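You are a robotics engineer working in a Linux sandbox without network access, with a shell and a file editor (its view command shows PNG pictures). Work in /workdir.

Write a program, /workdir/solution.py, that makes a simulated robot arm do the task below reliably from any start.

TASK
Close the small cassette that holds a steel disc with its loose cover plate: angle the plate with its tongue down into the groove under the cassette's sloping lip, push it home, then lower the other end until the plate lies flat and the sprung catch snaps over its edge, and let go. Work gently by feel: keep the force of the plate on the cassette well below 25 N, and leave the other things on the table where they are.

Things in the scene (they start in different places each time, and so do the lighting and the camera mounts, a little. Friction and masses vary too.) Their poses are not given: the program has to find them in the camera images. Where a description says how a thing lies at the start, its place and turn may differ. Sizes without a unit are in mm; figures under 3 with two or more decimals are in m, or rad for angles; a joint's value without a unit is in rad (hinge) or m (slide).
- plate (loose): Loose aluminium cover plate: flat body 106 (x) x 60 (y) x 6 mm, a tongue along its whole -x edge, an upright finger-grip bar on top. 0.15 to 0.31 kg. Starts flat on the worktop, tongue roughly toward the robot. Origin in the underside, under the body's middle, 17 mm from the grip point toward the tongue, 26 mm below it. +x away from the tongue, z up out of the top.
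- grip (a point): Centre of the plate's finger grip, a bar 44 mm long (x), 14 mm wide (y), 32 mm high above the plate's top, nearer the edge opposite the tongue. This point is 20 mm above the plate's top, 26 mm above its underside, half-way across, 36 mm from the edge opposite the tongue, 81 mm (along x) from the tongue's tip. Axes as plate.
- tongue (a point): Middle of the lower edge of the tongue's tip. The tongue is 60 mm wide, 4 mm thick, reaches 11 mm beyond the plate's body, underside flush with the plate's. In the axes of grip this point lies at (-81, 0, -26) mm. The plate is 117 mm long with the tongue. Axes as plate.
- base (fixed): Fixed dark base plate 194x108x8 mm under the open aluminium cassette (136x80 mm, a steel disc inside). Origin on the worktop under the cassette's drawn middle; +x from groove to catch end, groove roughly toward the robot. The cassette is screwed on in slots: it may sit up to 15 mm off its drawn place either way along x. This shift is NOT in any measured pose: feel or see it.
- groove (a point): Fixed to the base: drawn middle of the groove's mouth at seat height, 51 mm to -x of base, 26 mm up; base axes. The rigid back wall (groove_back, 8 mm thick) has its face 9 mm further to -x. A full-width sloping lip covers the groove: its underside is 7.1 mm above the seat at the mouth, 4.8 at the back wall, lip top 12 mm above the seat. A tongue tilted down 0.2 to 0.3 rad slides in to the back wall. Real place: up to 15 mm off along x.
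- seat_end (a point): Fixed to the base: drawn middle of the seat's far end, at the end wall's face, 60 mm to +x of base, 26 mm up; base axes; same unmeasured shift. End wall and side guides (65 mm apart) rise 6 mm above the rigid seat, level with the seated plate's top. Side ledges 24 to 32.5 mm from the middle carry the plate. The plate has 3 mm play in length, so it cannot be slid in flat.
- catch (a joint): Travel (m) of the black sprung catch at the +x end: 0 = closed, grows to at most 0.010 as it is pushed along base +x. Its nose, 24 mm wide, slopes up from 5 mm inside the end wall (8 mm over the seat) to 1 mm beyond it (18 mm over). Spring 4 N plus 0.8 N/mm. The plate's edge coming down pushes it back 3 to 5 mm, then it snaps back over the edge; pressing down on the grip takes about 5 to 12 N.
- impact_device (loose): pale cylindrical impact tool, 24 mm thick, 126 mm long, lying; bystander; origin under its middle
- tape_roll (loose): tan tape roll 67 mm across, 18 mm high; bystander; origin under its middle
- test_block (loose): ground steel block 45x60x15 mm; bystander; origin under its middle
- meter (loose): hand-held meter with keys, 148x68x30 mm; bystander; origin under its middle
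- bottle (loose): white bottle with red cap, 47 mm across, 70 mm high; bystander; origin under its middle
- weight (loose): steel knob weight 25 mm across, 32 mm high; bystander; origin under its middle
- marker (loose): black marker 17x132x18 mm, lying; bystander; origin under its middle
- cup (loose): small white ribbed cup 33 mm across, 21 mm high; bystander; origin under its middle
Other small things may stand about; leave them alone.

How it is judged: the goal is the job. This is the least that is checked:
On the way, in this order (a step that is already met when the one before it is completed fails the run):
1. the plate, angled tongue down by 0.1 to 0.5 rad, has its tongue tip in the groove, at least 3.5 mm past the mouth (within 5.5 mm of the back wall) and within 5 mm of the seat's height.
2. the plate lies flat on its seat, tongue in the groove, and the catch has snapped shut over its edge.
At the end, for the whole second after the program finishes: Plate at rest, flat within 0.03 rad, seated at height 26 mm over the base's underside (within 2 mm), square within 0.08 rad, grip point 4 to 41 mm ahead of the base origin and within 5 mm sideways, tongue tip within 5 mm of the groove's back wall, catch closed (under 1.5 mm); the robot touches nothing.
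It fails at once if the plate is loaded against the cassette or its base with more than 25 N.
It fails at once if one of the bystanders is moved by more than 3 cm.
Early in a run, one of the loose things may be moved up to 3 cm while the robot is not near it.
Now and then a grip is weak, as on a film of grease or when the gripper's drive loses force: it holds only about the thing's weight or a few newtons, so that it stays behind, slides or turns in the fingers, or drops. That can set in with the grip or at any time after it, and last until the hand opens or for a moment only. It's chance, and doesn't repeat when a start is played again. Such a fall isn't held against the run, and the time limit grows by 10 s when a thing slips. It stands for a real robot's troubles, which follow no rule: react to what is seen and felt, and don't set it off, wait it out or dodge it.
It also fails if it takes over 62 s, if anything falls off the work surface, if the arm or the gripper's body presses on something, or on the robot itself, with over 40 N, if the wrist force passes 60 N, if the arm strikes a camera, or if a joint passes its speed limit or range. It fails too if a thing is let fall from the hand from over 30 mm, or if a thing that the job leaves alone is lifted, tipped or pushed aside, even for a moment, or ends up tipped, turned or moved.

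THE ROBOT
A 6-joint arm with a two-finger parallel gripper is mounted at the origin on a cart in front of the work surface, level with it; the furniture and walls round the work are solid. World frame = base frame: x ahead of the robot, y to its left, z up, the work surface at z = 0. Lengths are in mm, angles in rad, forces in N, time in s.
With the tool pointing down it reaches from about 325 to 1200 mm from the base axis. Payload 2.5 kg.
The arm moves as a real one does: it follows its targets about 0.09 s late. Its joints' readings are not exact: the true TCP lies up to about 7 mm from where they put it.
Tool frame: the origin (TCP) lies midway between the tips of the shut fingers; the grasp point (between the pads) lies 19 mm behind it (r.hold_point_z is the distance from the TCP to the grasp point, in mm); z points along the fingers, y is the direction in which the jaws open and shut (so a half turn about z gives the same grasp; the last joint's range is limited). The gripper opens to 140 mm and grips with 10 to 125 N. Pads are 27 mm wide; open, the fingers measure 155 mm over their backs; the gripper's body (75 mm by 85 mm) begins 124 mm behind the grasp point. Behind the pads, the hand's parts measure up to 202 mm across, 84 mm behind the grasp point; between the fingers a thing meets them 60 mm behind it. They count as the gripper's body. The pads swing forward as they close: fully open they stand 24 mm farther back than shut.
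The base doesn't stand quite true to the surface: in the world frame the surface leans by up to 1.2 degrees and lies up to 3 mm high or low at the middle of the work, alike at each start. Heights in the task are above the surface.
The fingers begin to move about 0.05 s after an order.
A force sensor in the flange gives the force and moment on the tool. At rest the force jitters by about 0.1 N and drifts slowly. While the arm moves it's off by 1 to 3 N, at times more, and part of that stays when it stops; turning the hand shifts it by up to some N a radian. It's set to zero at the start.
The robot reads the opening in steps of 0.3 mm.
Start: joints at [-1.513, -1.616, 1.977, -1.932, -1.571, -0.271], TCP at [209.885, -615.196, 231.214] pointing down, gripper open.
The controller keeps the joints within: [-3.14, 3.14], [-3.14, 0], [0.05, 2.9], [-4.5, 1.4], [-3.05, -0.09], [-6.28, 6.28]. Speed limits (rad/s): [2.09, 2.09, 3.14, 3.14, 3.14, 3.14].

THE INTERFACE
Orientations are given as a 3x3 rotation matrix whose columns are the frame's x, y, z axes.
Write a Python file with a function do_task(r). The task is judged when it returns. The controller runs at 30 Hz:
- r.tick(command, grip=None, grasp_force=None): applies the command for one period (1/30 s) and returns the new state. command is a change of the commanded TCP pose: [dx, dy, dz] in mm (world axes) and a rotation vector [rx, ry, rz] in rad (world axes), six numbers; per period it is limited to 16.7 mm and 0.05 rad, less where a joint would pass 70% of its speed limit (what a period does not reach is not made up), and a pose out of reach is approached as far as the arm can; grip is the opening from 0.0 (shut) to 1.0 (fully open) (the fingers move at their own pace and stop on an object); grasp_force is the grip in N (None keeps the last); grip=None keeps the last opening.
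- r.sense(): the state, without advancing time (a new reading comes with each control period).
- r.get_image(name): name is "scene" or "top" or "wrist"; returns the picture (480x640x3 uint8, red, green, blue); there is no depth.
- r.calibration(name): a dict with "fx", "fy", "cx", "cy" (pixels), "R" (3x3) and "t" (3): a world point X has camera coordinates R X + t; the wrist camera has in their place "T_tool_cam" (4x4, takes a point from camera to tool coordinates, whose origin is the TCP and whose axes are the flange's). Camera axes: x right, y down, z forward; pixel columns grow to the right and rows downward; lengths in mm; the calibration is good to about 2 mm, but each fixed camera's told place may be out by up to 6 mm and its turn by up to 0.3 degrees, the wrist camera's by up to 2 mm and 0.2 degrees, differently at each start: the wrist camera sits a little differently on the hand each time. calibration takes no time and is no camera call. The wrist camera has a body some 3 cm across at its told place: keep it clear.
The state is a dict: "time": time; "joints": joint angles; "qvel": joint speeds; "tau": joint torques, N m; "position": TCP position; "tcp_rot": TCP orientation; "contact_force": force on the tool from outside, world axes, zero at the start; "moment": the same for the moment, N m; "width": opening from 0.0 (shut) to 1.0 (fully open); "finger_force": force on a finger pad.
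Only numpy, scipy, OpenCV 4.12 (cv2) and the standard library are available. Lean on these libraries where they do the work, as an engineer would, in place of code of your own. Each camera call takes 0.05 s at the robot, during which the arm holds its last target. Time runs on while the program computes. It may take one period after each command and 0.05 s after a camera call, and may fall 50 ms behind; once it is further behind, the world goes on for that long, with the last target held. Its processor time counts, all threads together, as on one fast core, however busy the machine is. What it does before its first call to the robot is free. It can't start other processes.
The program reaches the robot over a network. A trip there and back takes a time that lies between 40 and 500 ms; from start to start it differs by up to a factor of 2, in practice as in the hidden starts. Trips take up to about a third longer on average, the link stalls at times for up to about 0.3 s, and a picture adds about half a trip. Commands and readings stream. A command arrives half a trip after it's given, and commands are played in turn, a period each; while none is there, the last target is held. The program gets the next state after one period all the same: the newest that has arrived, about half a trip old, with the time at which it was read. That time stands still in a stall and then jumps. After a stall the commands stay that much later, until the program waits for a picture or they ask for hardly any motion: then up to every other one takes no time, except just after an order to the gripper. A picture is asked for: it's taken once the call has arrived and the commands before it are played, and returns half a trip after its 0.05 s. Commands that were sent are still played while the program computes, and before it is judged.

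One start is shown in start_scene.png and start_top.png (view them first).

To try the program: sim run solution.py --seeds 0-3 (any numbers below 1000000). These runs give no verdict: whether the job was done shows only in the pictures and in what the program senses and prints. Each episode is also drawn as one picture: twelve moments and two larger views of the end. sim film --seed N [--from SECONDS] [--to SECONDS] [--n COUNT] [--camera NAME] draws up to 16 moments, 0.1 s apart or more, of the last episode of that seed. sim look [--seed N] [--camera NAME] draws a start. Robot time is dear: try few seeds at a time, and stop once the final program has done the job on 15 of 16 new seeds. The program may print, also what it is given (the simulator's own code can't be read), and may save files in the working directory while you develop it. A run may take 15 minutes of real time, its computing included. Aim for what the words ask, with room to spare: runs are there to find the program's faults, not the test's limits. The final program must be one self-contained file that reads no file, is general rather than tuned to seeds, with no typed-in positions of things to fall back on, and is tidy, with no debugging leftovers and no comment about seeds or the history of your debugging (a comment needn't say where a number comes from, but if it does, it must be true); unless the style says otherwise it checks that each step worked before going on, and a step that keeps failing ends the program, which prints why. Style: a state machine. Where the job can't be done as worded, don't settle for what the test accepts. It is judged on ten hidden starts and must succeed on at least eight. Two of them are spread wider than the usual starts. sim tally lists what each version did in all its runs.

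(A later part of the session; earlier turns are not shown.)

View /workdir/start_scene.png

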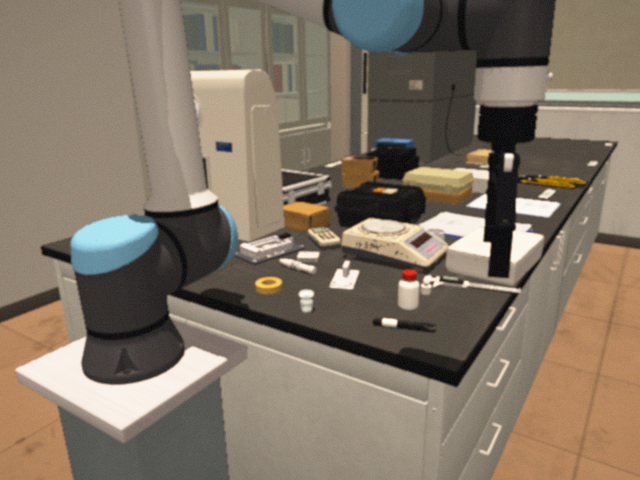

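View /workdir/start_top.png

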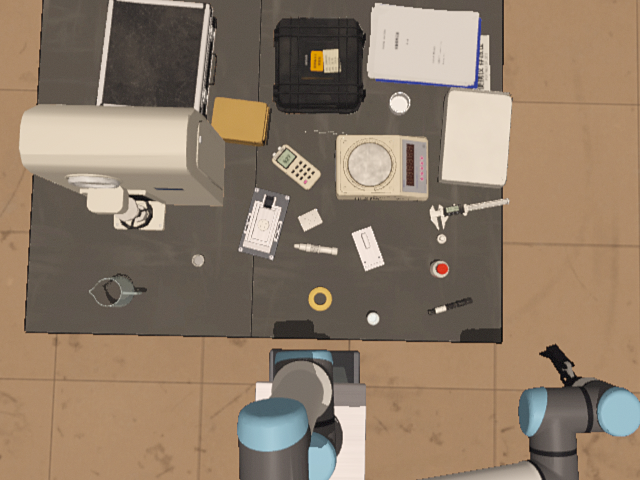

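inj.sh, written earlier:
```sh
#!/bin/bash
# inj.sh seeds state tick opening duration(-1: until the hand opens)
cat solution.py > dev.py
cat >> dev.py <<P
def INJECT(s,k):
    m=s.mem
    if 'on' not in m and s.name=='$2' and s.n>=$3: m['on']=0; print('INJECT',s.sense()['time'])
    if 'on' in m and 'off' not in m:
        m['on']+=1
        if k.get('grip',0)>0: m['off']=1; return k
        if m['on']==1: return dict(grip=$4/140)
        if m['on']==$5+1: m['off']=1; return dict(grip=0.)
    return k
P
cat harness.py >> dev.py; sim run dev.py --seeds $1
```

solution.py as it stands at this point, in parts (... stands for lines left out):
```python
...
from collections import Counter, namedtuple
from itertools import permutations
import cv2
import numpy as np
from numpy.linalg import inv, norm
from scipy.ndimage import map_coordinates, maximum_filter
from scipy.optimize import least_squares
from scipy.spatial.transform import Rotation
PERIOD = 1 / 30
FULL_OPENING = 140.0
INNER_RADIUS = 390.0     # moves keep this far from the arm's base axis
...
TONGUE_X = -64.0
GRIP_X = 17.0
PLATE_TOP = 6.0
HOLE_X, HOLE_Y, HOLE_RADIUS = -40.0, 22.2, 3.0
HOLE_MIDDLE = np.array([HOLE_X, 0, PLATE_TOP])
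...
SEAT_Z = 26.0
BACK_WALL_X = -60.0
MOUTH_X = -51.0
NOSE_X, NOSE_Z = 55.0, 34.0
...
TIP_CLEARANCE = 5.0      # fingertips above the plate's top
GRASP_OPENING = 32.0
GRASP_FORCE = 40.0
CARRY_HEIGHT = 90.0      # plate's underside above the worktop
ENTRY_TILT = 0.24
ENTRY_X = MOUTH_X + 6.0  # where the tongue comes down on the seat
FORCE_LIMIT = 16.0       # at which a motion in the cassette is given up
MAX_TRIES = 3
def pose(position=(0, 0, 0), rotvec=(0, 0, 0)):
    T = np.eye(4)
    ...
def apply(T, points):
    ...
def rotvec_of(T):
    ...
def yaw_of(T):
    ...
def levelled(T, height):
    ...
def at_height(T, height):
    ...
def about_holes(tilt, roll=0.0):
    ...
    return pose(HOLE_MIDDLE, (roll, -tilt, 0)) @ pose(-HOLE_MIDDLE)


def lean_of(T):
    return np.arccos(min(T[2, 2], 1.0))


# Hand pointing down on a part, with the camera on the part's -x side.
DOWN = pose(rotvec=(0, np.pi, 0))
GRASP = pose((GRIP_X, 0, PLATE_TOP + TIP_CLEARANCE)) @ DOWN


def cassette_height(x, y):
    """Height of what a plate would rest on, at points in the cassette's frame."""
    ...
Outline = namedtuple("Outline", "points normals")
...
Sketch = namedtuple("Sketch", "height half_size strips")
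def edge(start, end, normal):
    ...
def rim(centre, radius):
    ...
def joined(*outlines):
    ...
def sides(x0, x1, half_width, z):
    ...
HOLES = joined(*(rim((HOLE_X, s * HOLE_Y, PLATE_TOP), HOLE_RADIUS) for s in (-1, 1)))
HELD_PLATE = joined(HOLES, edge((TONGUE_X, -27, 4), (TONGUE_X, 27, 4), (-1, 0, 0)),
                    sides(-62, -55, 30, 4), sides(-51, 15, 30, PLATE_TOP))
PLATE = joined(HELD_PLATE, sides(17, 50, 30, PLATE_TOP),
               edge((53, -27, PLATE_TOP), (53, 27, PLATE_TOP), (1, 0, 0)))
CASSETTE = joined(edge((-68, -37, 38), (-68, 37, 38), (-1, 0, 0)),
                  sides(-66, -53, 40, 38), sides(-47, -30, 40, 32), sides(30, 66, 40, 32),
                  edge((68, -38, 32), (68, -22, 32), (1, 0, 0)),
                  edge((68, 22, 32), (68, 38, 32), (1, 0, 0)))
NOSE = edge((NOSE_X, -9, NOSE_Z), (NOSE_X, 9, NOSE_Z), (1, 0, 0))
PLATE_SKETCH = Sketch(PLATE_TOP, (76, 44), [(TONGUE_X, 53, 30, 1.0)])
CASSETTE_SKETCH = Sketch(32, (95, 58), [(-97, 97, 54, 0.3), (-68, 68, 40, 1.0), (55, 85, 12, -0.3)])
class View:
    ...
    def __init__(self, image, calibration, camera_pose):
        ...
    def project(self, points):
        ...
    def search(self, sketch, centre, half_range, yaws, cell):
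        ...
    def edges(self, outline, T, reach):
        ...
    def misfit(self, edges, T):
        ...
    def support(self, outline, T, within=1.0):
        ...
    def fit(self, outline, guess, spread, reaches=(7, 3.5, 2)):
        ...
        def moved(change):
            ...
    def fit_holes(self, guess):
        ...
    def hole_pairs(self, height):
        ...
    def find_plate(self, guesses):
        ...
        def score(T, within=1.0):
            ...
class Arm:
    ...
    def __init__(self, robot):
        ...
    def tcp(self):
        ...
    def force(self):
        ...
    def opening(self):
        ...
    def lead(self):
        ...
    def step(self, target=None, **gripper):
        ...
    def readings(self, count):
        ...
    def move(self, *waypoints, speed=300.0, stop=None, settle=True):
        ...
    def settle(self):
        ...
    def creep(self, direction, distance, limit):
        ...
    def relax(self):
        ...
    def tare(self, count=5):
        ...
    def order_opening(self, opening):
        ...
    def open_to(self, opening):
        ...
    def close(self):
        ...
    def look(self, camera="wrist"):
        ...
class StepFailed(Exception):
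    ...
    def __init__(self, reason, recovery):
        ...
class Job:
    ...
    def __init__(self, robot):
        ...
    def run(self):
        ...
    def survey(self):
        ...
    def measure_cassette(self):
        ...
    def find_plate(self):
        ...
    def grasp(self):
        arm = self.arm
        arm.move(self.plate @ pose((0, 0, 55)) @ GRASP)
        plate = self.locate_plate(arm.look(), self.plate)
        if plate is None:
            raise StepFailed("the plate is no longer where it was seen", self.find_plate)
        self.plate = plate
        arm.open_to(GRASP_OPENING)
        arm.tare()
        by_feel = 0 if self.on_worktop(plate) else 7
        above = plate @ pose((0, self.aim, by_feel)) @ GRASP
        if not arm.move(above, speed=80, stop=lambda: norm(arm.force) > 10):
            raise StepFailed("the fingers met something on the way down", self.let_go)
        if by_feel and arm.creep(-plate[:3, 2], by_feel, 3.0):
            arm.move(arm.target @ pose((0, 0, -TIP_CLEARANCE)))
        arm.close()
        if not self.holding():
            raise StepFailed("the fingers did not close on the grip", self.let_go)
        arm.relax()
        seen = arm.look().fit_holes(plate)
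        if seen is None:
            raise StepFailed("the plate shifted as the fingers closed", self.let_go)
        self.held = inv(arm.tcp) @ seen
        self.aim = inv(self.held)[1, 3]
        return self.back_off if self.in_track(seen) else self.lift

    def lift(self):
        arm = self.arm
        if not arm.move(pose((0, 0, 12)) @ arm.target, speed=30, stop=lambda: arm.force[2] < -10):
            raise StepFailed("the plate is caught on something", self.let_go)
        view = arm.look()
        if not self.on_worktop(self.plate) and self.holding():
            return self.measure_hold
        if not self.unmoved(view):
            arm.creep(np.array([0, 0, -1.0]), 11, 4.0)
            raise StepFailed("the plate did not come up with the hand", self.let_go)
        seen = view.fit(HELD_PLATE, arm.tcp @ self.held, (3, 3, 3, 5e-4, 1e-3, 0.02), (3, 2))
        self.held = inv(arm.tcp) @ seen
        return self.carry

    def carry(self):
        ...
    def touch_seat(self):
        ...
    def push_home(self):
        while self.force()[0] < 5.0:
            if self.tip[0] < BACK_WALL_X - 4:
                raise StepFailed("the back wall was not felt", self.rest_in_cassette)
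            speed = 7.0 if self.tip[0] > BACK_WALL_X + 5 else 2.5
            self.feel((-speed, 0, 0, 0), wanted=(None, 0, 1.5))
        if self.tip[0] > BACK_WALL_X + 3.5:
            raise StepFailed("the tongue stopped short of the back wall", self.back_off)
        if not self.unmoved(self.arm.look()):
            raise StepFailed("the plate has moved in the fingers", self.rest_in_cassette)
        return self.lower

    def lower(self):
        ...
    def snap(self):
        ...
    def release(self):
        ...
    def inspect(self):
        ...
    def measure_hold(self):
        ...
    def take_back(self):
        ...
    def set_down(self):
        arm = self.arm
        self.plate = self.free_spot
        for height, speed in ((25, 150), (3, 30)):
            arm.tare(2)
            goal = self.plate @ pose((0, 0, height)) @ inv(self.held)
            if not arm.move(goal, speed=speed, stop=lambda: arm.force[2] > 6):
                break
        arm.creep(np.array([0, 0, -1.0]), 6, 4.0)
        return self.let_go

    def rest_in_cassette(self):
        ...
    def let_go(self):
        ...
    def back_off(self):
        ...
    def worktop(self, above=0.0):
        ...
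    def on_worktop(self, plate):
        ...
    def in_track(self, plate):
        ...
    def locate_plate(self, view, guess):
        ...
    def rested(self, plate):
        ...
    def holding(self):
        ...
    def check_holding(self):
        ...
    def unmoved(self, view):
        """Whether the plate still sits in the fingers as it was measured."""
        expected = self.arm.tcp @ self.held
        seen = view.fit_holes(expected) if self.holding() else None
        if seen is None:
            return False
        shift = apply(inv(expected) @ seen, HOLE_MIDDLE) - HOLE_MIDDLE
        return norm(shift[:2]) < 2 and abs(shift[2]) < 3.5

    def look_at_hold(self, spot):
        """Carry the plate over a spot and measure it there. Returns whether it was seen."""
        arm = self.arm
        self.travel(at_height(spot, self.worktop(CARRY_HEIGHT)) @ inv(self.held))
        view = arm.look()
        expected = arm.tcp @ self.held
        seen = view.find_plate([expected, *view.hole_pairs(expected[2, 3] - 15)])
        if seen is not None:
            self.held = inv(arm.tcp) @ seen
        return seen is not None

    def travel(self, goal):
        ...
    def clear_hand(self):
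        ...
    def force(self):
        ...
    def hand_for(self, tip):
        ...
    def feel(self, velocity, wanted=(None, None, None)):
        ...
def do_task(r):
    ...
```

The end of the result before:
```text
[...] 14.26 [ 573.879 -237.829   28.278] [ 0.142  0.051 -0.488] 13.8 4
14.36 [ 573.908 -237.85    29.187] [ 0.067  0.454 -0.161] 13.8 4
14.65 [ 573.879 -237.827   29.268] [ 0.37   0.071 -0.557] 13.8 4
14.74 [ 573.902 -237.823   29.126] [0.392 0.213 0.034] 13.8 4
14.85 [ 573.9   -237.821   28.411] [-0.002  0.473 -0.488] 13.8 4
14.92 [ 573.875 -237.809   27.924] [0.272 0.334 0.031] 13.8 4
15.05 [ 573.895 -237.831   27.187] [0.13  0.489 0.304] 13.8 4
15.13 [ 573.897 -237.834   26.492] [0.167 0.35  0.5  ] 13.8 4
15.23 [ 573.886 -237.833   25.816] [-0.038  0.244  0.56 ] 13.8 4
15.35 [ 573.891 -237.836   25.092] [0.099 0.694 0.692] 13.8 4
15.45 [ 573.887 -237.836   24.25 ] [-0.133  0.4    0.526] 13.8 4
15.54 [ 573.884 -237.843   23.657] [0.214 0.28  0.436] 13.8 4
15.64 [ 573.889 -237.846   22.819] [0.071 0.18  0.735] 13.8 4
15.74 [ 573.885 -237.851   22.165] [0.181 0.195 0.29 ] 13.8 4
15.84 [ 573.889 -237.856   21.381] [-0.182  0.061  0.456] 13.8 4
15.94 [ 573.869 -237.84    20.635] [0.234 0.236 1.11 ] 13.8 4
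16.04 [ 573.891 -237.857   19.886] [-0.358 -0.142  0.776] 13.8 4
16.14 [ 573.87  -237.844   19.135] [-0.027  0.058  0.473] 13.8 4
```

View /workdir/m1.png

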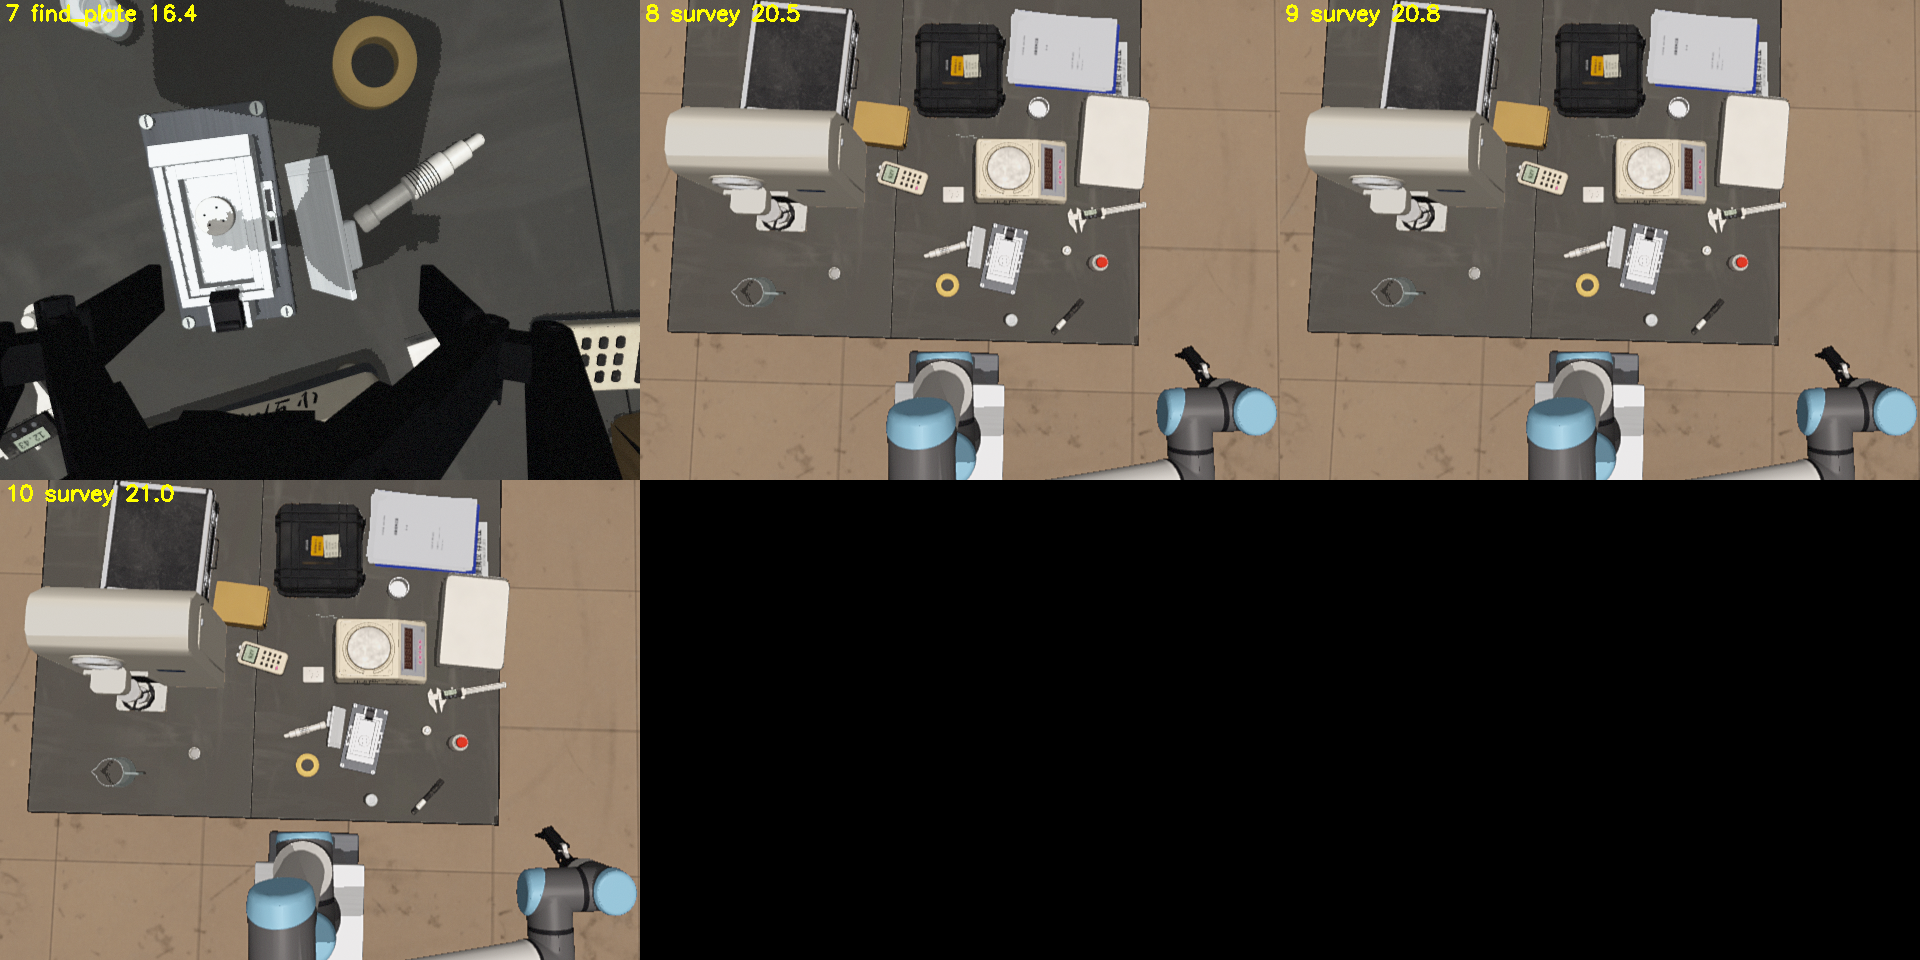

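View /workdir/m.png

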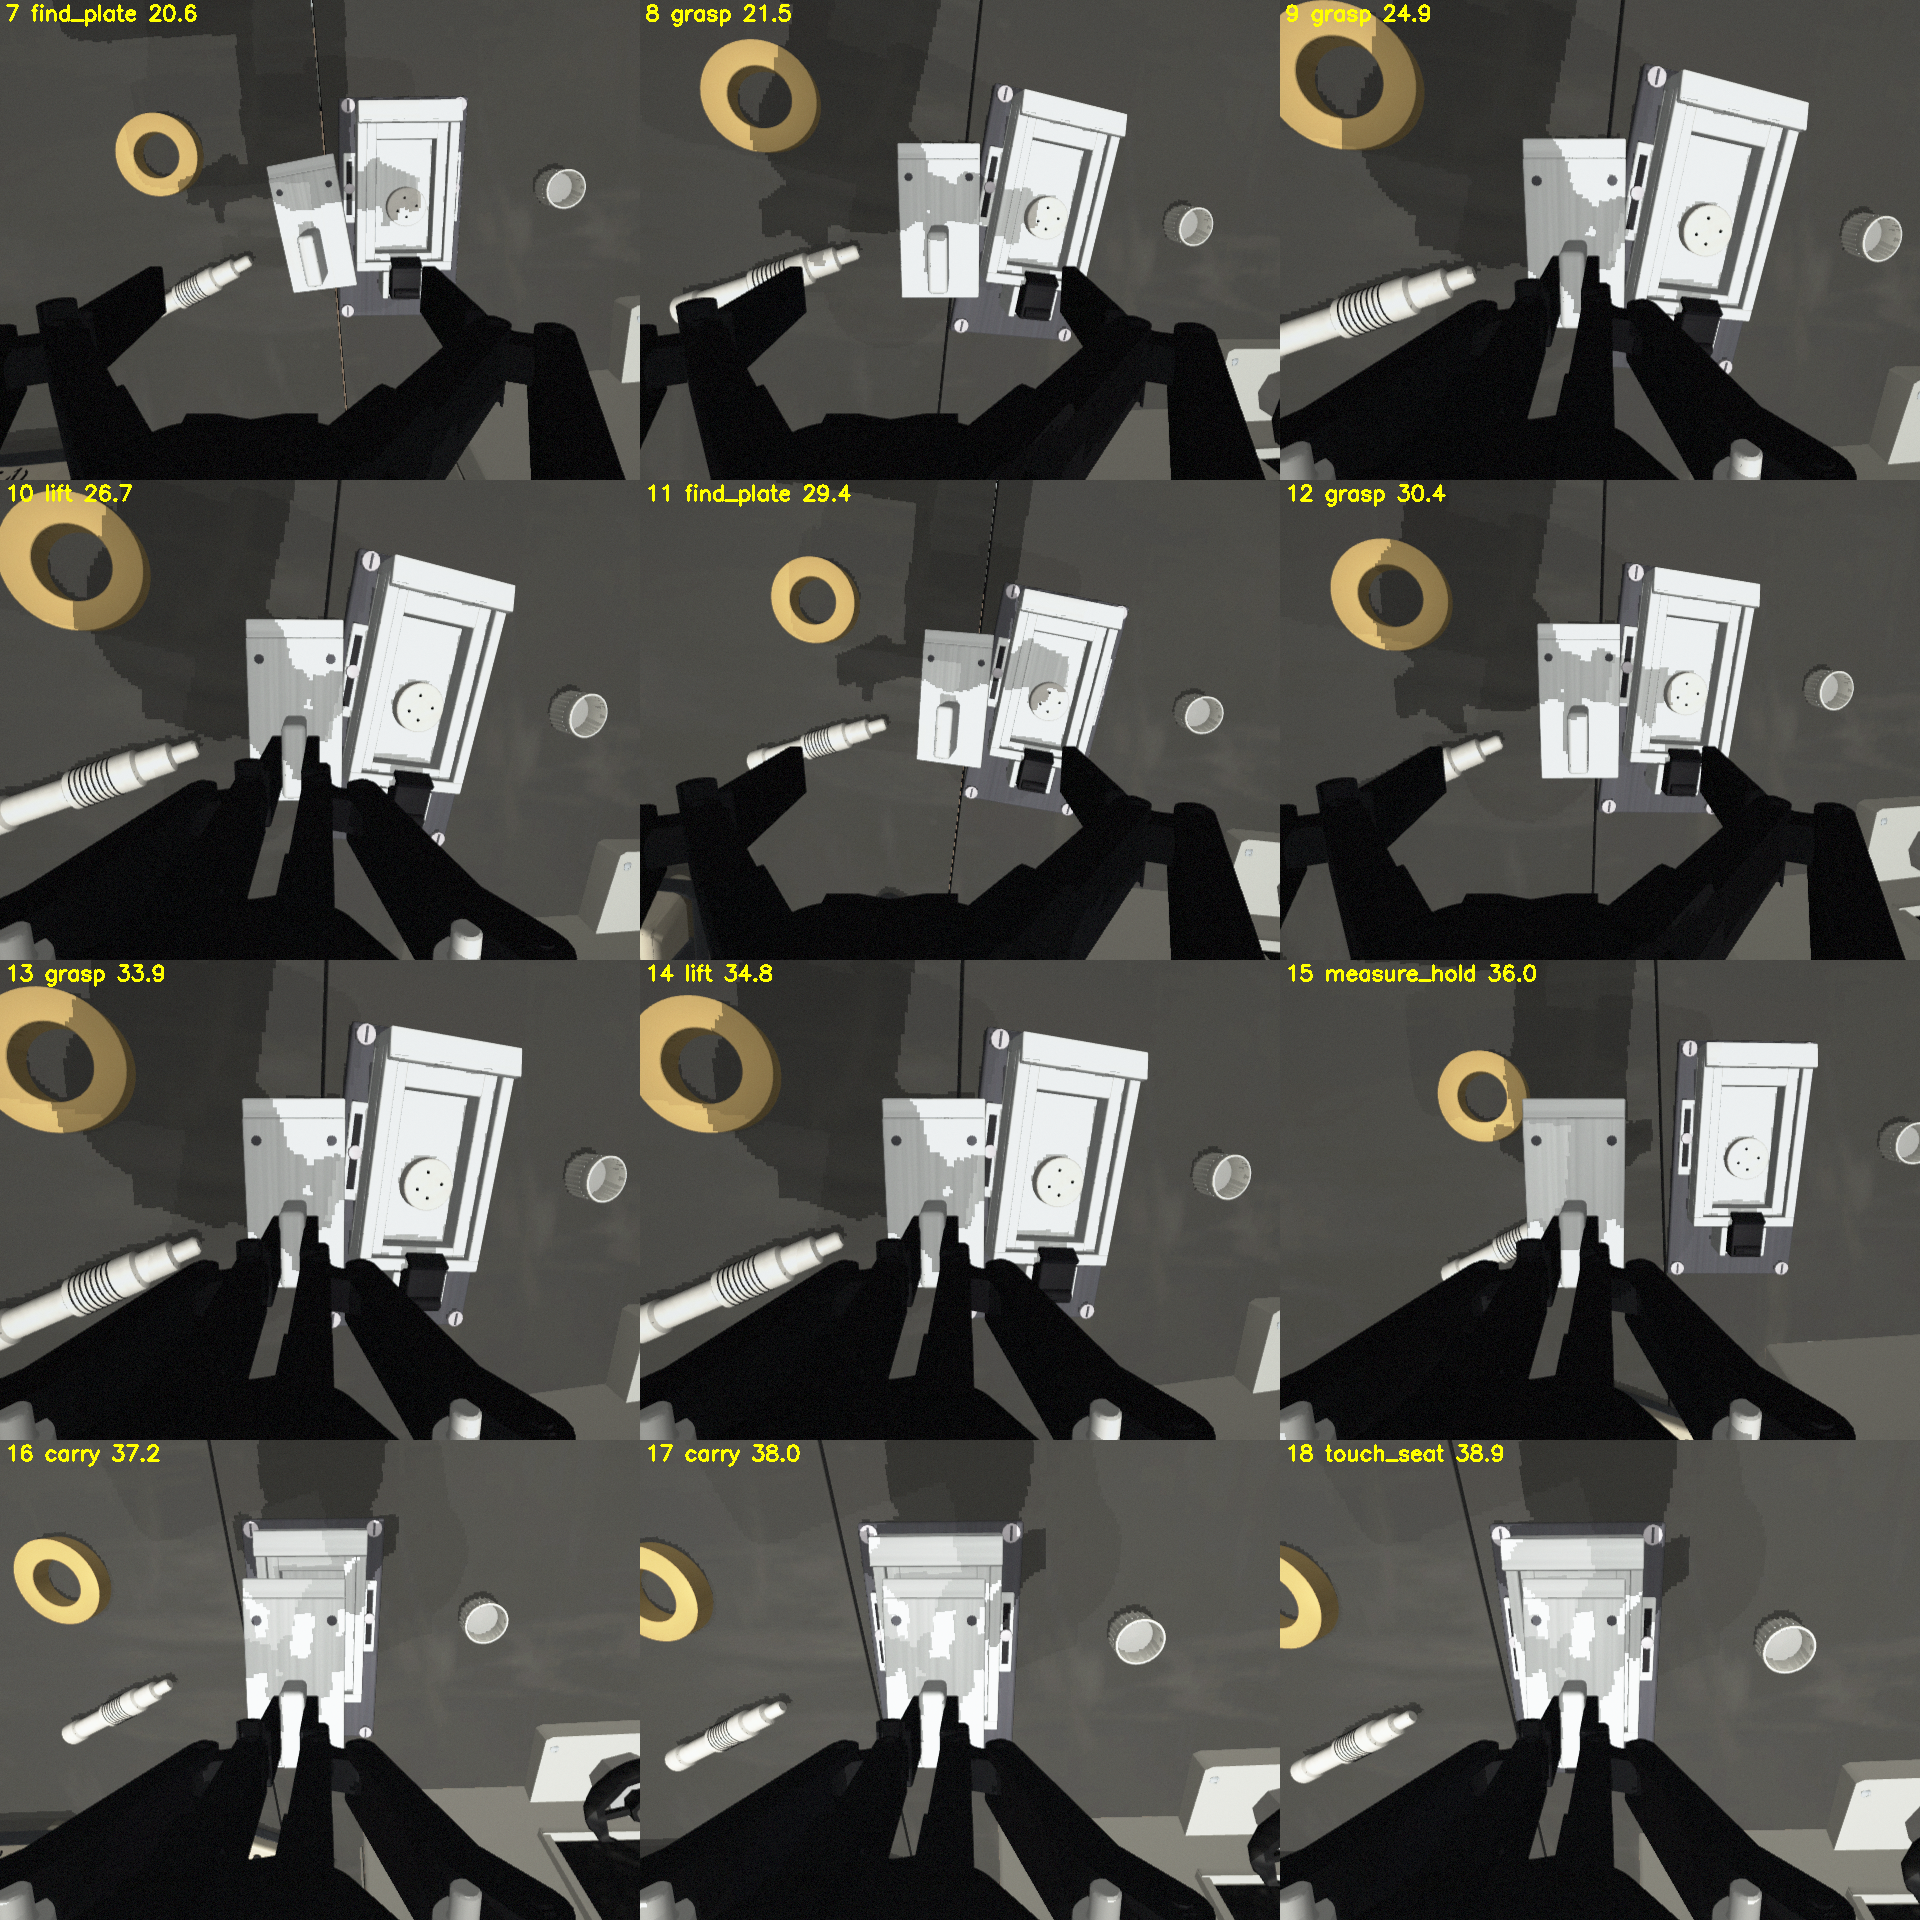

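```bash
cd /workdir; python3 - <<'E'
s=open('solution.py').read()
def rep(a,b):
    global s
    assert s.count(a)==1,(s.count(a),a)
    s=s.replace(a,b)
rep('''        if not self.on_worktop(self.plate) and self.holding():
            return self.measure_hold
        if not self.unmoved(view):
            arm.creep(np.array([0, 0, -1.0]), 11, 4.0)
            raise StepFailed("the plate did not come up with the hand", self.let_go)
''','''        flat = self.on_worktop(self.plate)
        if arm.state["finger_force"] < GRASP_FORCE / 2 or (flat and not self.unmoved(view)):
            arm.creep(DOWNWARD, 11, 4.0)
            raise StepFailed("the grip does not hold the plate", self.let_go)
        if not flat:
            return self.measure_hold
''')
rep("arm.creep(np.array([0, 0, -1.0]), 6, 4.0)","arm.creep(DOWNWARD, 6, 4.0)")
rep("# Hand pointing down on a part","DOWNWARD = np.array([0, 0, -1.0])\n# Hand pointing down on a part")
rep('''        if seen is not None:
            self.held = inv(arm.tcp) @ seen
        return seen is not None
''','''        if seen is None:
            return False
        # The pads keep the grip square, so the plate can only have slid and tilted.
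        error = GRASP @ inv(arm.tcp) @ seen
        square = pose(apply(error, HOLE_MIDDLE) - HOLE_MIDDLE) @ about_holes(np.arcsin(error[2, 0]))
        seen = view.fit(HELD_PLATE, arm.tcp @ inv(GRASP) @ square, (3, 3, 3, 5e-4, 0.02, 0.01), (3, 2))
        self.held = inv(arm.tcp) @ seen
        return True
''')
rep('''BACK_WALL_X + 3.5:
            raise StepFailed("the tongue stopped short of the back wall", self.back_off)''','''BACK_WALL_X + 3:
            raise StepFailed("the tongue stopped short of the back wall", self.rest_in_cassette)''')
open('solution.py','w').write(s)
E
./inj.sh 6 carry 74 20 8; sed -n '/^# -* motion/,$p' solution.py
```

```text
seed 6: ran (45.36 s, 0.64 s of it while the program computed)
  peaks (forces smoothed over 0.04 s; joint_speed as a share of its limit): {'wrist_N': 8.19, 'joint_speed': 0.43}
  printed:
    tag 58733
    [0.4] survey 
    [6.3] measure_cassette [466.104 239.452   5.054] n[-0.015  0.006] yaw -0.070
    [9.9] find_plate [ 569.332 -283.471    6.951] n[-0.015  0.006] yaw -0.174
    [13.3] grasp [ 569.26  -283.775    7.283] n[-0.015  0.006] yaw -0.173
    [14.2] lift [-0.11   0.939  0.194] [0.    0.001 0.005]
    INJECT 16.675
    [17.6] carry 
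    carry: the plate fell out of the fingers
    [19.1] let_go 
    [20.8] find_plate [497.862 161.068  10.856] n[ 0.027 -0.199] yaw 0.115
    [25.2] grasp [498.089 161.109  10.563] n[ 0.019 -0.199] yaw 0.112
    [26.1] lift [0.067 0.715 0.75 ] [0.    0.    0.002]
    [27.5] measure_hold 
    [30.1] carry 
    [32.0] touch_seat [-45.     0.     0.25   0.24] Fmax 2.0
    [35.3] push_home [-59.317   0.143   0.916   0.24 ] Fmax 5.3
    [38.6] lower [-58.908   0.157   0.841   0.052] Fmax 6.8
    [42.0] snap [-58.908   0.257   0.841  -0.041] Fmax 8.7
    [43.0] release 
    [44.0] inspect 
    The cassette is closed.
seed 6 drawn, picture: /workdir/pics/film_23_6.png
1 run
# ------------------------------------------------------------------ motion

class Arm:
    """The robot, driven by absolute TCP poses."""

    def __init__(self, robot):
        self.robot = robot
        self.state = robot.sense()
        self.target = self.tcp
        self.fresh = True
        self.zero = np.zeros(3)

    @property
    def tcp(self):
        T = pose(self.state["position"])
        T[:3, :3] = self.state["tcp_rot"]
        return T

    @property
    def force(self):
        return self.state["contact_force"] - self.zero

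    @property
    def opening(self):
        return self.state["width"] * FULL_OPENING

    @property
    def lead(self):
        """How far the commands have run ahead of the last reading."""
        return norm(self.target[:3, 3] - self.state["position"])

    def step(self, target=None, **gripper):
        target = self.target if target is None else target
        command = np.r_[target[:3, 3] - self.target[:3, 3], rotvec_of(target @ inv(self.target))]
        before = self.state["time"]
        self.state = self.robot.tick(command, **gripper)
        self.target, self.fresh = target, self.state["time"] > before

    def readings(self, count):
        """Hold still, yielding at each of the next `count` new readings."""
        while count:
            self.step()
            if self.fresh:
                count -= 1
                yield self.state

    def move(self, *waypoints, speed=300.0, stop=None, settle=True):
        """Go smoothly by the waypoints. Returns False if `stop` ended the move."""
        for goal in waypoints:
            start = self.target
            shift, turn = goal[:3, 3] - start[:3, 3], rotvec_of(goal @ inv(start))
            if norm(shift) < 0.01 and norm(turn) < 1e-4:
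                continue
            duration = max(1.5 * norm(shift) / speed, 1.3 * norm(turn), np.sqrt(norm(shift) / 250), 0.2)
            nearest = min(INNER_RADIUS, norm(start[:2, 3]), norm(goal[:2, 3]))
            for u in np.linspace(0, 1, int(duration / PERIOD) + 2)[1:]:
                share = u * u * (3 - 2 * u)
                target = pose(rotvec=share * turn) @ start
                target[:3, 3] = start[:3, 3] + share * shift
                target[:2, 3] *= max(nearest / norm(target[:2, 3]), 1)
                self.step(target)
                if stop and stop():
                    self.settle()
                    return False
        if settle:
            self.settle()
        return True

    def settle(self):
        for state in self.readings(30):
            if self.lead < 0.25 and np.max(np.abs(state["qvel"])) < 0.008:
                return
        if self.lead > 3:
            self.target = self.tcp

    def creep(self, direction, distance, limit):
        """Go slowly in a direction. Returns True if a force of `limit` opposed it."""
        travelled = 0.0
        for _ in range(int(20 * distance) + 30):
            if -self.force @ direction > limit:
                return True
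            if travelled >= distance:
                break
            stride = 0.3 if self.fresh and self.lead < 1.5 else 0.0
            travelled += stride
            self.step(pose(stride * direction) @ self.target)
        return False

    def relax(self):
        """Give way to a force that has built up."""
        if norm(self.force) > 5:
            self.move(pose(self.force / 20) @ self.target)

    def tare(self, count=5):
        self.zero = np.mean([state["contact_force"] for state in self.readings(count)], axis=0)

    def order_opening(self, opening):
        self.step(grip=opening / FULL_OPENING, grasp_force=GRASP_FORCE)

    def open_to(self, opening):
        self.order_opening(opening)
        for _ in self.readings(45):
            if abs(self.opening - opening) < 2:
                return

    def close(self):
        self.order_opening(0.0)
        firm = 0
        for state in self.readings(45):
            firm += state["finger_force"] > 0.7 * GRASP_FORCE
            if firm > 3 or self.opening < 3:
                return

    def look(self, camera="wrist"):
        image, calibration = self.robot.get_image(camera), self.robot.calibration(camera)
        self.state = self.robot.sense()
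        if camera == "wrist":
            return View(image, calibration, self.tcp @ calibration["T_tool_cam"])
        to_camera = pose(calibration["t"])
        to_camera[:3, :3] = calibration["R"]
        return View(image, calibration, inv(to_camera))


# ----------------------------------------------------------- state machine

class StepFailed(Exception):
    """A step's check failed; `recovery` is the state to go on from."""

    def __init__(self, reason, recovery):
        super().__init__(reason)
        self.recovery = recovery


class Job:
    """Each state is a method that returns the next state or raises StepFailed.

    survey > measure_cassette > find_plate > grasp > lift > carry > touch_seat
    > push_home > lower > snap > release > inspect

    After a slip the plate is put down (take_back, set_down, rest_in_cassette,
    let_go) and found again. If it then lies between the side guides, back_off
    takes the place of lift and carry; if it lies aslant, measure_hold follows lift.
    """

    def __init__(self, robot):
        self.arm = Arm(robot)
        self.park = self.arm.tcp
        self.cassette = None   # measured pose in the world
        self.rough = None      # the cassette as the top camera saw it
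        self.plate = None      # where the plate was last known to be
        self.free_spot = None  # where the plate lay at first
        self.held = None       # the plate in the tool frame
        self.aim = 0.0         # sideways offset of the jaws' middle, as the camera sees it
        self.tip = None        # commanded tongue x, y, height over the seat, and tilt

    def run(self):
        failures = Counter()
        state = self.survey
        while state:
            try:
                state = state()
            except StepFailed as failure:
                print(f"{state.__name__}: {failure}")
                failures[state.__name__] += 1
                if failures[state.__name__] >= MAX_TRIES:
                    print(f"Giving up: {state.__name__} failed {MAX_TRIES} times.")
                    return
                state = failure.recovery
        print("The cassette is closed.")

    # Finding the parts

    def survey(self):
        arm = self.arm
        if norm(arm.target[:3, 3] - self.park[:3, 3]) > 10:
            arm.move(at_height(arm.target, 150), self.park)
        view = arm.look("top")
        area = (530, 0), (210, 560)
        score, self.plate = view.search(PLATE_SKETCH, *area, np.linspace(-1.5, 1.5, 21), 4)
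        if score < 0.75:
            raise StepFailed("the top camera does not show the plate", self.survey)
        if self.cassette is not None:
            return self.find_plate
        score, self.rough = view.search(CASSETTE_SKETCH, *area, np.linspace(-1.05, 1.05, 15), 4)
        if score < 0.65:
            raise StepFailed("the top camera does not show the cassette", self.survey)
        return self.measure_cassette

    def measure_cassette(self):
        """Two views, each a little askew so that edges cross the pixel grid."""
        arm = self.arm
        arm.move(self.rough @ pose((10, -10, 120), (0, 0, 0.08)) @ DOWN)
        view = arm.look()
        yaws = yaw_of(self.rough) + np.linspace(-0.2, 0.2, 9)
        _, guess = view.search(CASSETTE_SKETCH, self.rough[:3, 3], (40, 40), yaws, 2)
        spread = (10, 10, 10, 0.015, 0.015, 0.1)
        far = view.fit(CASSETTE, guess, spread)
        if view.support(CASSETTE, far) < 0.6:
            raise StepFailed("the cassette's outline does not fit", self.survey)
        arm.move(far @ pose((30, 0, 70), (0, 0, -0.06)) @ DOWN)
        view = arm.look()
        near = view.fit(CASSETTE, far, spread)
        if view.support(CASSETTE, near) < 0.6 or norm(near[:3, 3] - far[:3, 3]) > 5:
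            raise StepFailed("the two views of the cassette disagree", self.measure_cassette)
        mean_lean = pose((0, 0, SEAT_Z), rotvec_of(inv(near) @ far) * (0.5, 0.5, 0))
        self.cassette = near @ mean_lean @ pose((0, 0, -SEAT_Z))
        return self.find_plate

    def find_plate(self):
        arm = self.arm
        above = levelled(self.plate, self.worktop(120)) @ pose((10, -10, 0)) @ DOWN
        arm.order_opening(FULL_OPENING)
        arm.move(at_height(arm.target, above[2, 3]), above)
        view = arm.look()
        yaws = yaw_of(self.plate) + np.linspace(-0.3, 0.3, 7)
        _, match = view.search(PLATE_SKETCH, self.plate[:3, 3], (60, 60), yaws, 2)
        plate = self.locate_plate(view, at_height(match, self.worktop()))
        if plate is None:
            raise StepFailed("the plate is not in sight, or not right side up", self.survey)
        self.plate = plate
        if self.free_spot is None:
            self.free_spot = plate
        return self.grasp

    # Fetching the plate

    def grasp(self):
        arm = self.arm
        arm.move(self.plate @ pose((0, 0, 55)) @ GRASP)
        plate = self.locate_plate(arm.look(), self.plate)
        if plate is None:
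            raise StepFailed("the plate is no longer where it was seen", self.find_plate)
        self.plate = plate
        arm.open_to(GRASP_OPENING)
        arm.tare()
        by_feel = 0 if self.on_worktop(plate) else 7
        above = plate @ pose((0, self.aim, by_feel)) @ GRASP
        if not arm.move(above, speed=80, stop=lambda: norm(arm.force) > 10):
            raise StepFailed("the fingers met something on the way down", self.let_go)
        if by_feel and arm.creep(-plate[:3, 2], by_feel, 3.0):
            arm.move(arm.target @ pose((0, 0, -TIP_CLEARANCE)))
        arm.close()
        if not self.holding():
            raise StepFailed("the fingers did not close on the grip", self.let_go)
        arm.relax()
        seen = arm.look().fit_holes(plate)
        if seen is None:
            raise StepFailed("the plate shifted as the fingers closed", self.let_go)
        self.held = inv(arm.tcp) @ seen
        self.aim = inv(self.held)[1, 3]
        return self.back_off if self.in_track(seen) else self.lift

    def lift(self):
        arm = self.arm
        if not arm.move(pose((0, 0, 12)) @ arm.target, speed=30, stop=lambda: arm.force[2] < -10):
            raise StepFailed("the plate is caught on something", self.let_go)
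        view = arm.look()
        flat = self.on_worktop(self.plate)
        if arm.state["finger_force"] < GRASP_FORCE / 2 or (flat and not self.unmoved(view)):
            arm.creep(DOWNWARD, 11, 4.0)
            raise StepFailed("the grip does not hold the plate", self.let_go)
        if not flat:
            return self.measure_hold
        seen = view.fit(HELD_PLATE, arm.tcp @ self.held, (3, 3, 3, 5e-4, 1e-3, 0.02), (3, 2))
        self.held = inv(arm.tcp) @ seen
        return self.carry

    def carry(self):
        arm = self.arm
        self.travel(self.hand_for((ENTRY_X, 0, CARRY_HEIGHT - SEAT_Z, ENTRY_TILT)))
        for height, speed in ((18, 120), (4, 35)):
            if not self.unmoved(arm.look()):
                raise StepFailed("the plate has moved in the fingers", self.take_back)
            arm.tare(2)
            self.tip = np.array([ENTRY_X, 0, height, ENTRY_TILT])
            if not arm.move(self.hand_for(self.tip), speed=speed, settle=False, stop=lambda: norm(arm.force) > 7):
                raise StepFailed("the plate touched something on the way down", self.take_back)
        return self.touch_seat

    # Closing the cassette

    def touch_seat(self):
        if not self.unmoved(self.arm.look()):
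            raise StepFailed("the plate has moved in the fingers", self.take_back)
        self.arm.tare()
        while self.force()[2] < 1.8:
            if self.tip[2] < -5:
                raise StepFailed("the seat was not felt", self.rest_in_cassette)
            self.feel((0, 0, -2.5, 0))
        return self.push_home

    def push_home(self):
        while self.force()[0] < 5.0:
            if self.tip[0] < BACK_WALL_X - 4:
                raise StepFailed("the back wall was not felt", self.rest_in_cassette)
            speed = 7.0 if self.tip[0] > BACK_WALL_X + 5 else 2.5
            self.feel((-speed, 0, 0, 0), wanted=(None, 0, 1.5))
        if self.tip[0] > BACK_WALL_X + 3:
            raise StepFailed("the tongue stopped short of the back wall", self.rest_in_cassette)
        if not self.unmoved(self.arm.look()):
            raise StepFailed("the plate has moved in the fingers", self.rest_in_cassette)
        return self.lower

    def lower(self):
        """Turn about the tongue until the far edge meets the catch."""
        while self.tip[3] > 0.17 or (self.force()[0] > -1.8 and self.force()[2] < 5.0):
            if self.tip[3] < -0.03:
                raise StepFailed("the catch was not felt", self.release)
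            if self.tip[3] > 0.135:
                self.feel((0, 0, 0, -0.08), wanted=(1.5, 0, 1.5))
            else:
                self.feel((0, 0, 0, -0.045), wanted=(None, 0, None))
        return self.snap

    def snap(self):
        """Press the edge over the catch's nose and on to the seat."""
        start = self.tip[3]
        while self.tip[3] > start - 0.06:
            self.feel((0, 0, 0, -0.04), wanted=(None, 0, None))
        # While the nose rubs on the edge, its friction grows with its push along x.
        while self.force()[2] < 4.5 + abs(self.force()[0]):
            if self.tip[3] < start - 0.2:
                raise StepFailed("the seat was not felt under the far end", self.release)
            self.feel((0, 0, 0, -0.018), wanted=(None, 0, None))
        return self.release

    def release(self):
        self.plate = self.arm.tcp @ self.held
        self.clear_hand()
        return self.inspect

    def inspect(self):
        arm = self.arm
        arm.order_opening(FULL_OPENING)
        arm.move(self.cassette @ pose((70, -10, 90), (0, 0, 0.08)) @ DOWN)
        view = arm.look()
        cassette = view.fit(CASSETTE, self.cassette, (3, 3, 3, 0.005, 0.005, 0.02), (4, 3, 2))
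        seated = cassette @ pose((BACK_WALL_X + 1.5 - TONGUE_X, 0, SEAT_Z))
        plate = view.fit_holes(seated)
        if plate is None or np.any(abs((inv(seated) @ plate)[:3, 3]) > (3, 4, 5)):
            raise StepFailed("the plate is not on its seat", self.find_plate)
        nose = view.fit(NOSE, cassette, (5, 1e-4, 1e-4, 1e-6, 1e-6, 1e-6), (6, 3))
        if view.support(NOSE, nose) < 0.6 or (inv(cassette) @ nose)[0, 3] > 1.5:
            raise StepFailed("the catch is not shut over the plate", self.find_plate)
        return None

    # Recovering

    def measure_hold(self):
        """Measure, clear of the bright cassette, how a plate picked up aslant sits in the fingers."""
        away = self.free_spot[:3, 3] - self.cassette[:3, 3]
        beside = pose(away * min(140 / norm(away), 1)) @ self.cassette
        if not self.look_at_hold(beside):
            raise StepFailed("the plate is not seen in the hand", self.take_back)
        error = GRASP @ self.held
        if norm(error[:3, 3]) > 10 or lean_of(error) > 0.2:
            raise StepFailed("the plate sits badly in the fingers", self.take_back)
        return self.carry

    def take_back(self):
        """Bring a badly held plate back over the place it came from."""
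        self.look_at_hold(self.free_spot)
        return self.set_down

    def set_down(self):
        arm = self.arm
        self.plate = self.free_spot
        for height, speed in ((25, 150), (3, 30)):
            arm.tare(2)
            goal = self.plate @ pose((0, 0, height)) @ inv(self.held)
            if not arm.move(goal, speed=speed, stop=lambda: arm.force[2] > 6):
                break
        arm.creep(DOWNWARD, 6, 4.0)
        return self.let_go

    def rest_in_cassette(self):
        """Lower the far end until it rests on the catch."""
        while self.tip[3] > 0.1 and self.force()[2] < 5.0:
            self.feel((0, 0, 0, -0.08), wanted=(0, 0, None))
        return self.release

    def let_go(self):
        self.clear_hand()
        return self.find_plate

    def back_off(self):
        """Tilt the plate where it lies in the cassette and draw its tongue out of the groove."""
        arm = self.arm
        local = inv(self.cassette) @ arm.target @ self.held
        x, _, z = apply(local, (TONGUE_X, 0, 0))
        start = np.arcsin(local[2, 0])
        self.tip = np.array([x, 0, z - SEAT_Z, start])
        arm.move(self.hand_for(self.tip), speed=8)
        while self.tip[3] < ENTRY_TILT:
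            if self.force()[2] < -9:
                raise StepFailed("the plate's far end does not come up", self.release)
            self.feel((0, 0, 0, 0.04 if self.tip[3] < start + 0.04 else 0.12), wanted=(0, 0, None))
        while self.tip[0] < ENTRY_X:
            self.feel((10, 0, 0.5, 0))
        self.tip = np.array([ENTRY_X, 0, self.tip[2] + 3, ENTRY_TILT])
        arm.move(self.hand_for(self.tip), speed=20)
        return self.touch_seat

    # Helpers

    def worktop(self, above=0.0):
        return self.cassette[2, 3] + above

    def on_worktop(self, plate):
        return lean_of(plate) < 0.06 and plate[2, 3] < self.worktop(9)

    def in_track(self, plate):
        """Whether the plate lies between the side guides with its tongue on the seat."""
        local = inv(self.cassette) @ plate
        x, y, z = apply(local, (TONGUE_X, 0, 0))
        return BACK_WALL_X - 3 < x < -25 and abs(y) < 4 and abs(z - SEAT_Z) < 7 and abs(yaw_of(local)) < 0.07

    def locate_plate(self, view, guess):
        """The loose plate's pose, or None. On the cassette only its holes stand out."""
        pairs = list(view.hole_pairs(self.worktop(22)))
        for pair in pairs:
            x, y, z = apply(inv(self.cassette) @ pair, HOLE_MIDDLE)
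            if abs(x) < 75 and abs(y) < 40 and z > SEAT_Z - 5 and pair[:3, 0] @ self.plate[:3, 0] > 0.5:
                plate = view.fit_holes(pair)
                if plate is not None:
                    return self.rested(plate)
        plate = view.find_plate([guess, *pairs])
        if plate is not None and self.on_worktop(plate):
            turn = yaw_of(inv(self.cassette) @ plate)
            plate[:3, :3] = (self.cassette @ pose(rotvec=(0, 0, turn)))[:3, :3]
        return plate

    def rested(self, plate):
        """A level plate pose, tilted about the holes until its heavy end rests on the cassette."""
        x, y = (axis.ravel() for axis in np.meshgrid(np.linspace(0, 53, 28), np.linspace(-27, 27, 19)))
        under = apply(inv(self.cassette) @ plate, np.column_stack([x, y, 0 * x]))
        rise = cassette_height(under[:, 0], under[:, 1]) - under[:, 2]
        return plate @ about_holes(np.max(np.arctan2(rise, x - HOLE_X)))

    def holding(self):
        return 9 < self.arm.opening < 18

    def check_holding(self):
        if not self.holding():
            self.plate = self.arm.tcp @ self.held
            self.arm.settle()
            raise StepFailed("the plate fell out of the fingers", self.let_go)

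    def unmoved(self, view):
        """Whether the plate still sits in the fingers as it was measured."""
        expected = self.arm.tcp @ self.held
        seen = view.fit_holes(expected) if self.holding() else None
        if seen is None:
            return False
        shift = apply(inv(expected) @ seen, HOLE_MIDDLE) - HOLE_MIDDLE
        return norm(shift[:2]) < 2 and abs(shift[2]) < 3.5

    def look_at_hold(self, spot):
        """Carry the plate over a spot and measure it there. Returns whether it was seen."""
        arm = self.arm
        self.travel(at_height(spot, self.worktop(CARRY_HEIGHT)) @ inv(self.held))
        view = arm.look()
        expected = arm.tcp @ self.held
        seen = view.find_plate([expected, *view.hole_pairs(expected[2, 3] - 15)])
        if seen is None:
            return False
        # The pads keep the grip square, so the plate can only have slid and tilted.
        error = GRASP @ inv(arm.tcp) @ seen
        square = pose(apply(error, HOLE_MIDDLE) - HOLE_MIDDLE) @ about_holes(np.arcsin(error[2, 0]))
        seen = view.fit(HELD_PLATE, arm.tcp @ inv(GRASP) @ square, (3, 3, 3, 5e-4, 0.02, 0.01), (3, 2))
        self.held = inv(arm.tcp) @ seen
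        return True

    def travel(self, goal):
        """Carry the plate to a hand pose, over the other things."""
        self.check_holding()
        rise = max(self.worktop(CARRY_HEIGHT) - (self.arm.target @ self.held)[2, 3], 0)
        self.arm.move(pose((0, 0, rise)) @ self.arm.target, goal, stop=self.check_holding, settle=False)

    def clear_hand(self):
        self.arm.open_to(GRASP_OPENING)
        self.arm.move(self.arm.target @ pose((0, 0, -50)), speed=150)

    def force(self):
        """Force on the plate, in the cassette's axes."""
        return self.arm.force @ self.cassette[:3, :3]

    def hand_for(self, tip):
        x, y, z, tilt = tip
        tongue = pose((x, y, SEAT_Z + z), (0, -tilt, 0))
        return self.cassette @ tongue @ pose((-TONGUE_X, 0, 0)) @ inv(self.held)

    def feel(self, velocity, wanted=(None, None, None)):
        """One period of slow motion of the tongue, yielding on the axes with a wanted force.

        The motion pauses while the readings are stale, and slows while they lag far behind.
        """
        arm = self.arm
        self.check_holding()
        load = norm(arm.force)
        if load > FORCE_LIMIT:
            raise StepFailed(f"the plate is blocked ({load:.0f} N)", self.release)
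        if arm.fresh:
            speed = norm(velocity[:3]) + (GRIP_X - TONGUE_X) * abs(velocity[3])
            pace = 1.0 if arm.lead < 0.5 + 0.28 * speed + load / 12 else 0.4
            self.tip += pace * PERIOD * np.array(velocity)
            for axis, (want, felt) in enumerate(zip(wanted, self.force())):
                if want is not None:
                    self.tip[axis] += PERIOD * np.clip(0.15 * (felt - want), -1.5, 1.5)
        arm.step(self.hand_for(self.tip))


def do_task(r):
    Job(r).run()
```

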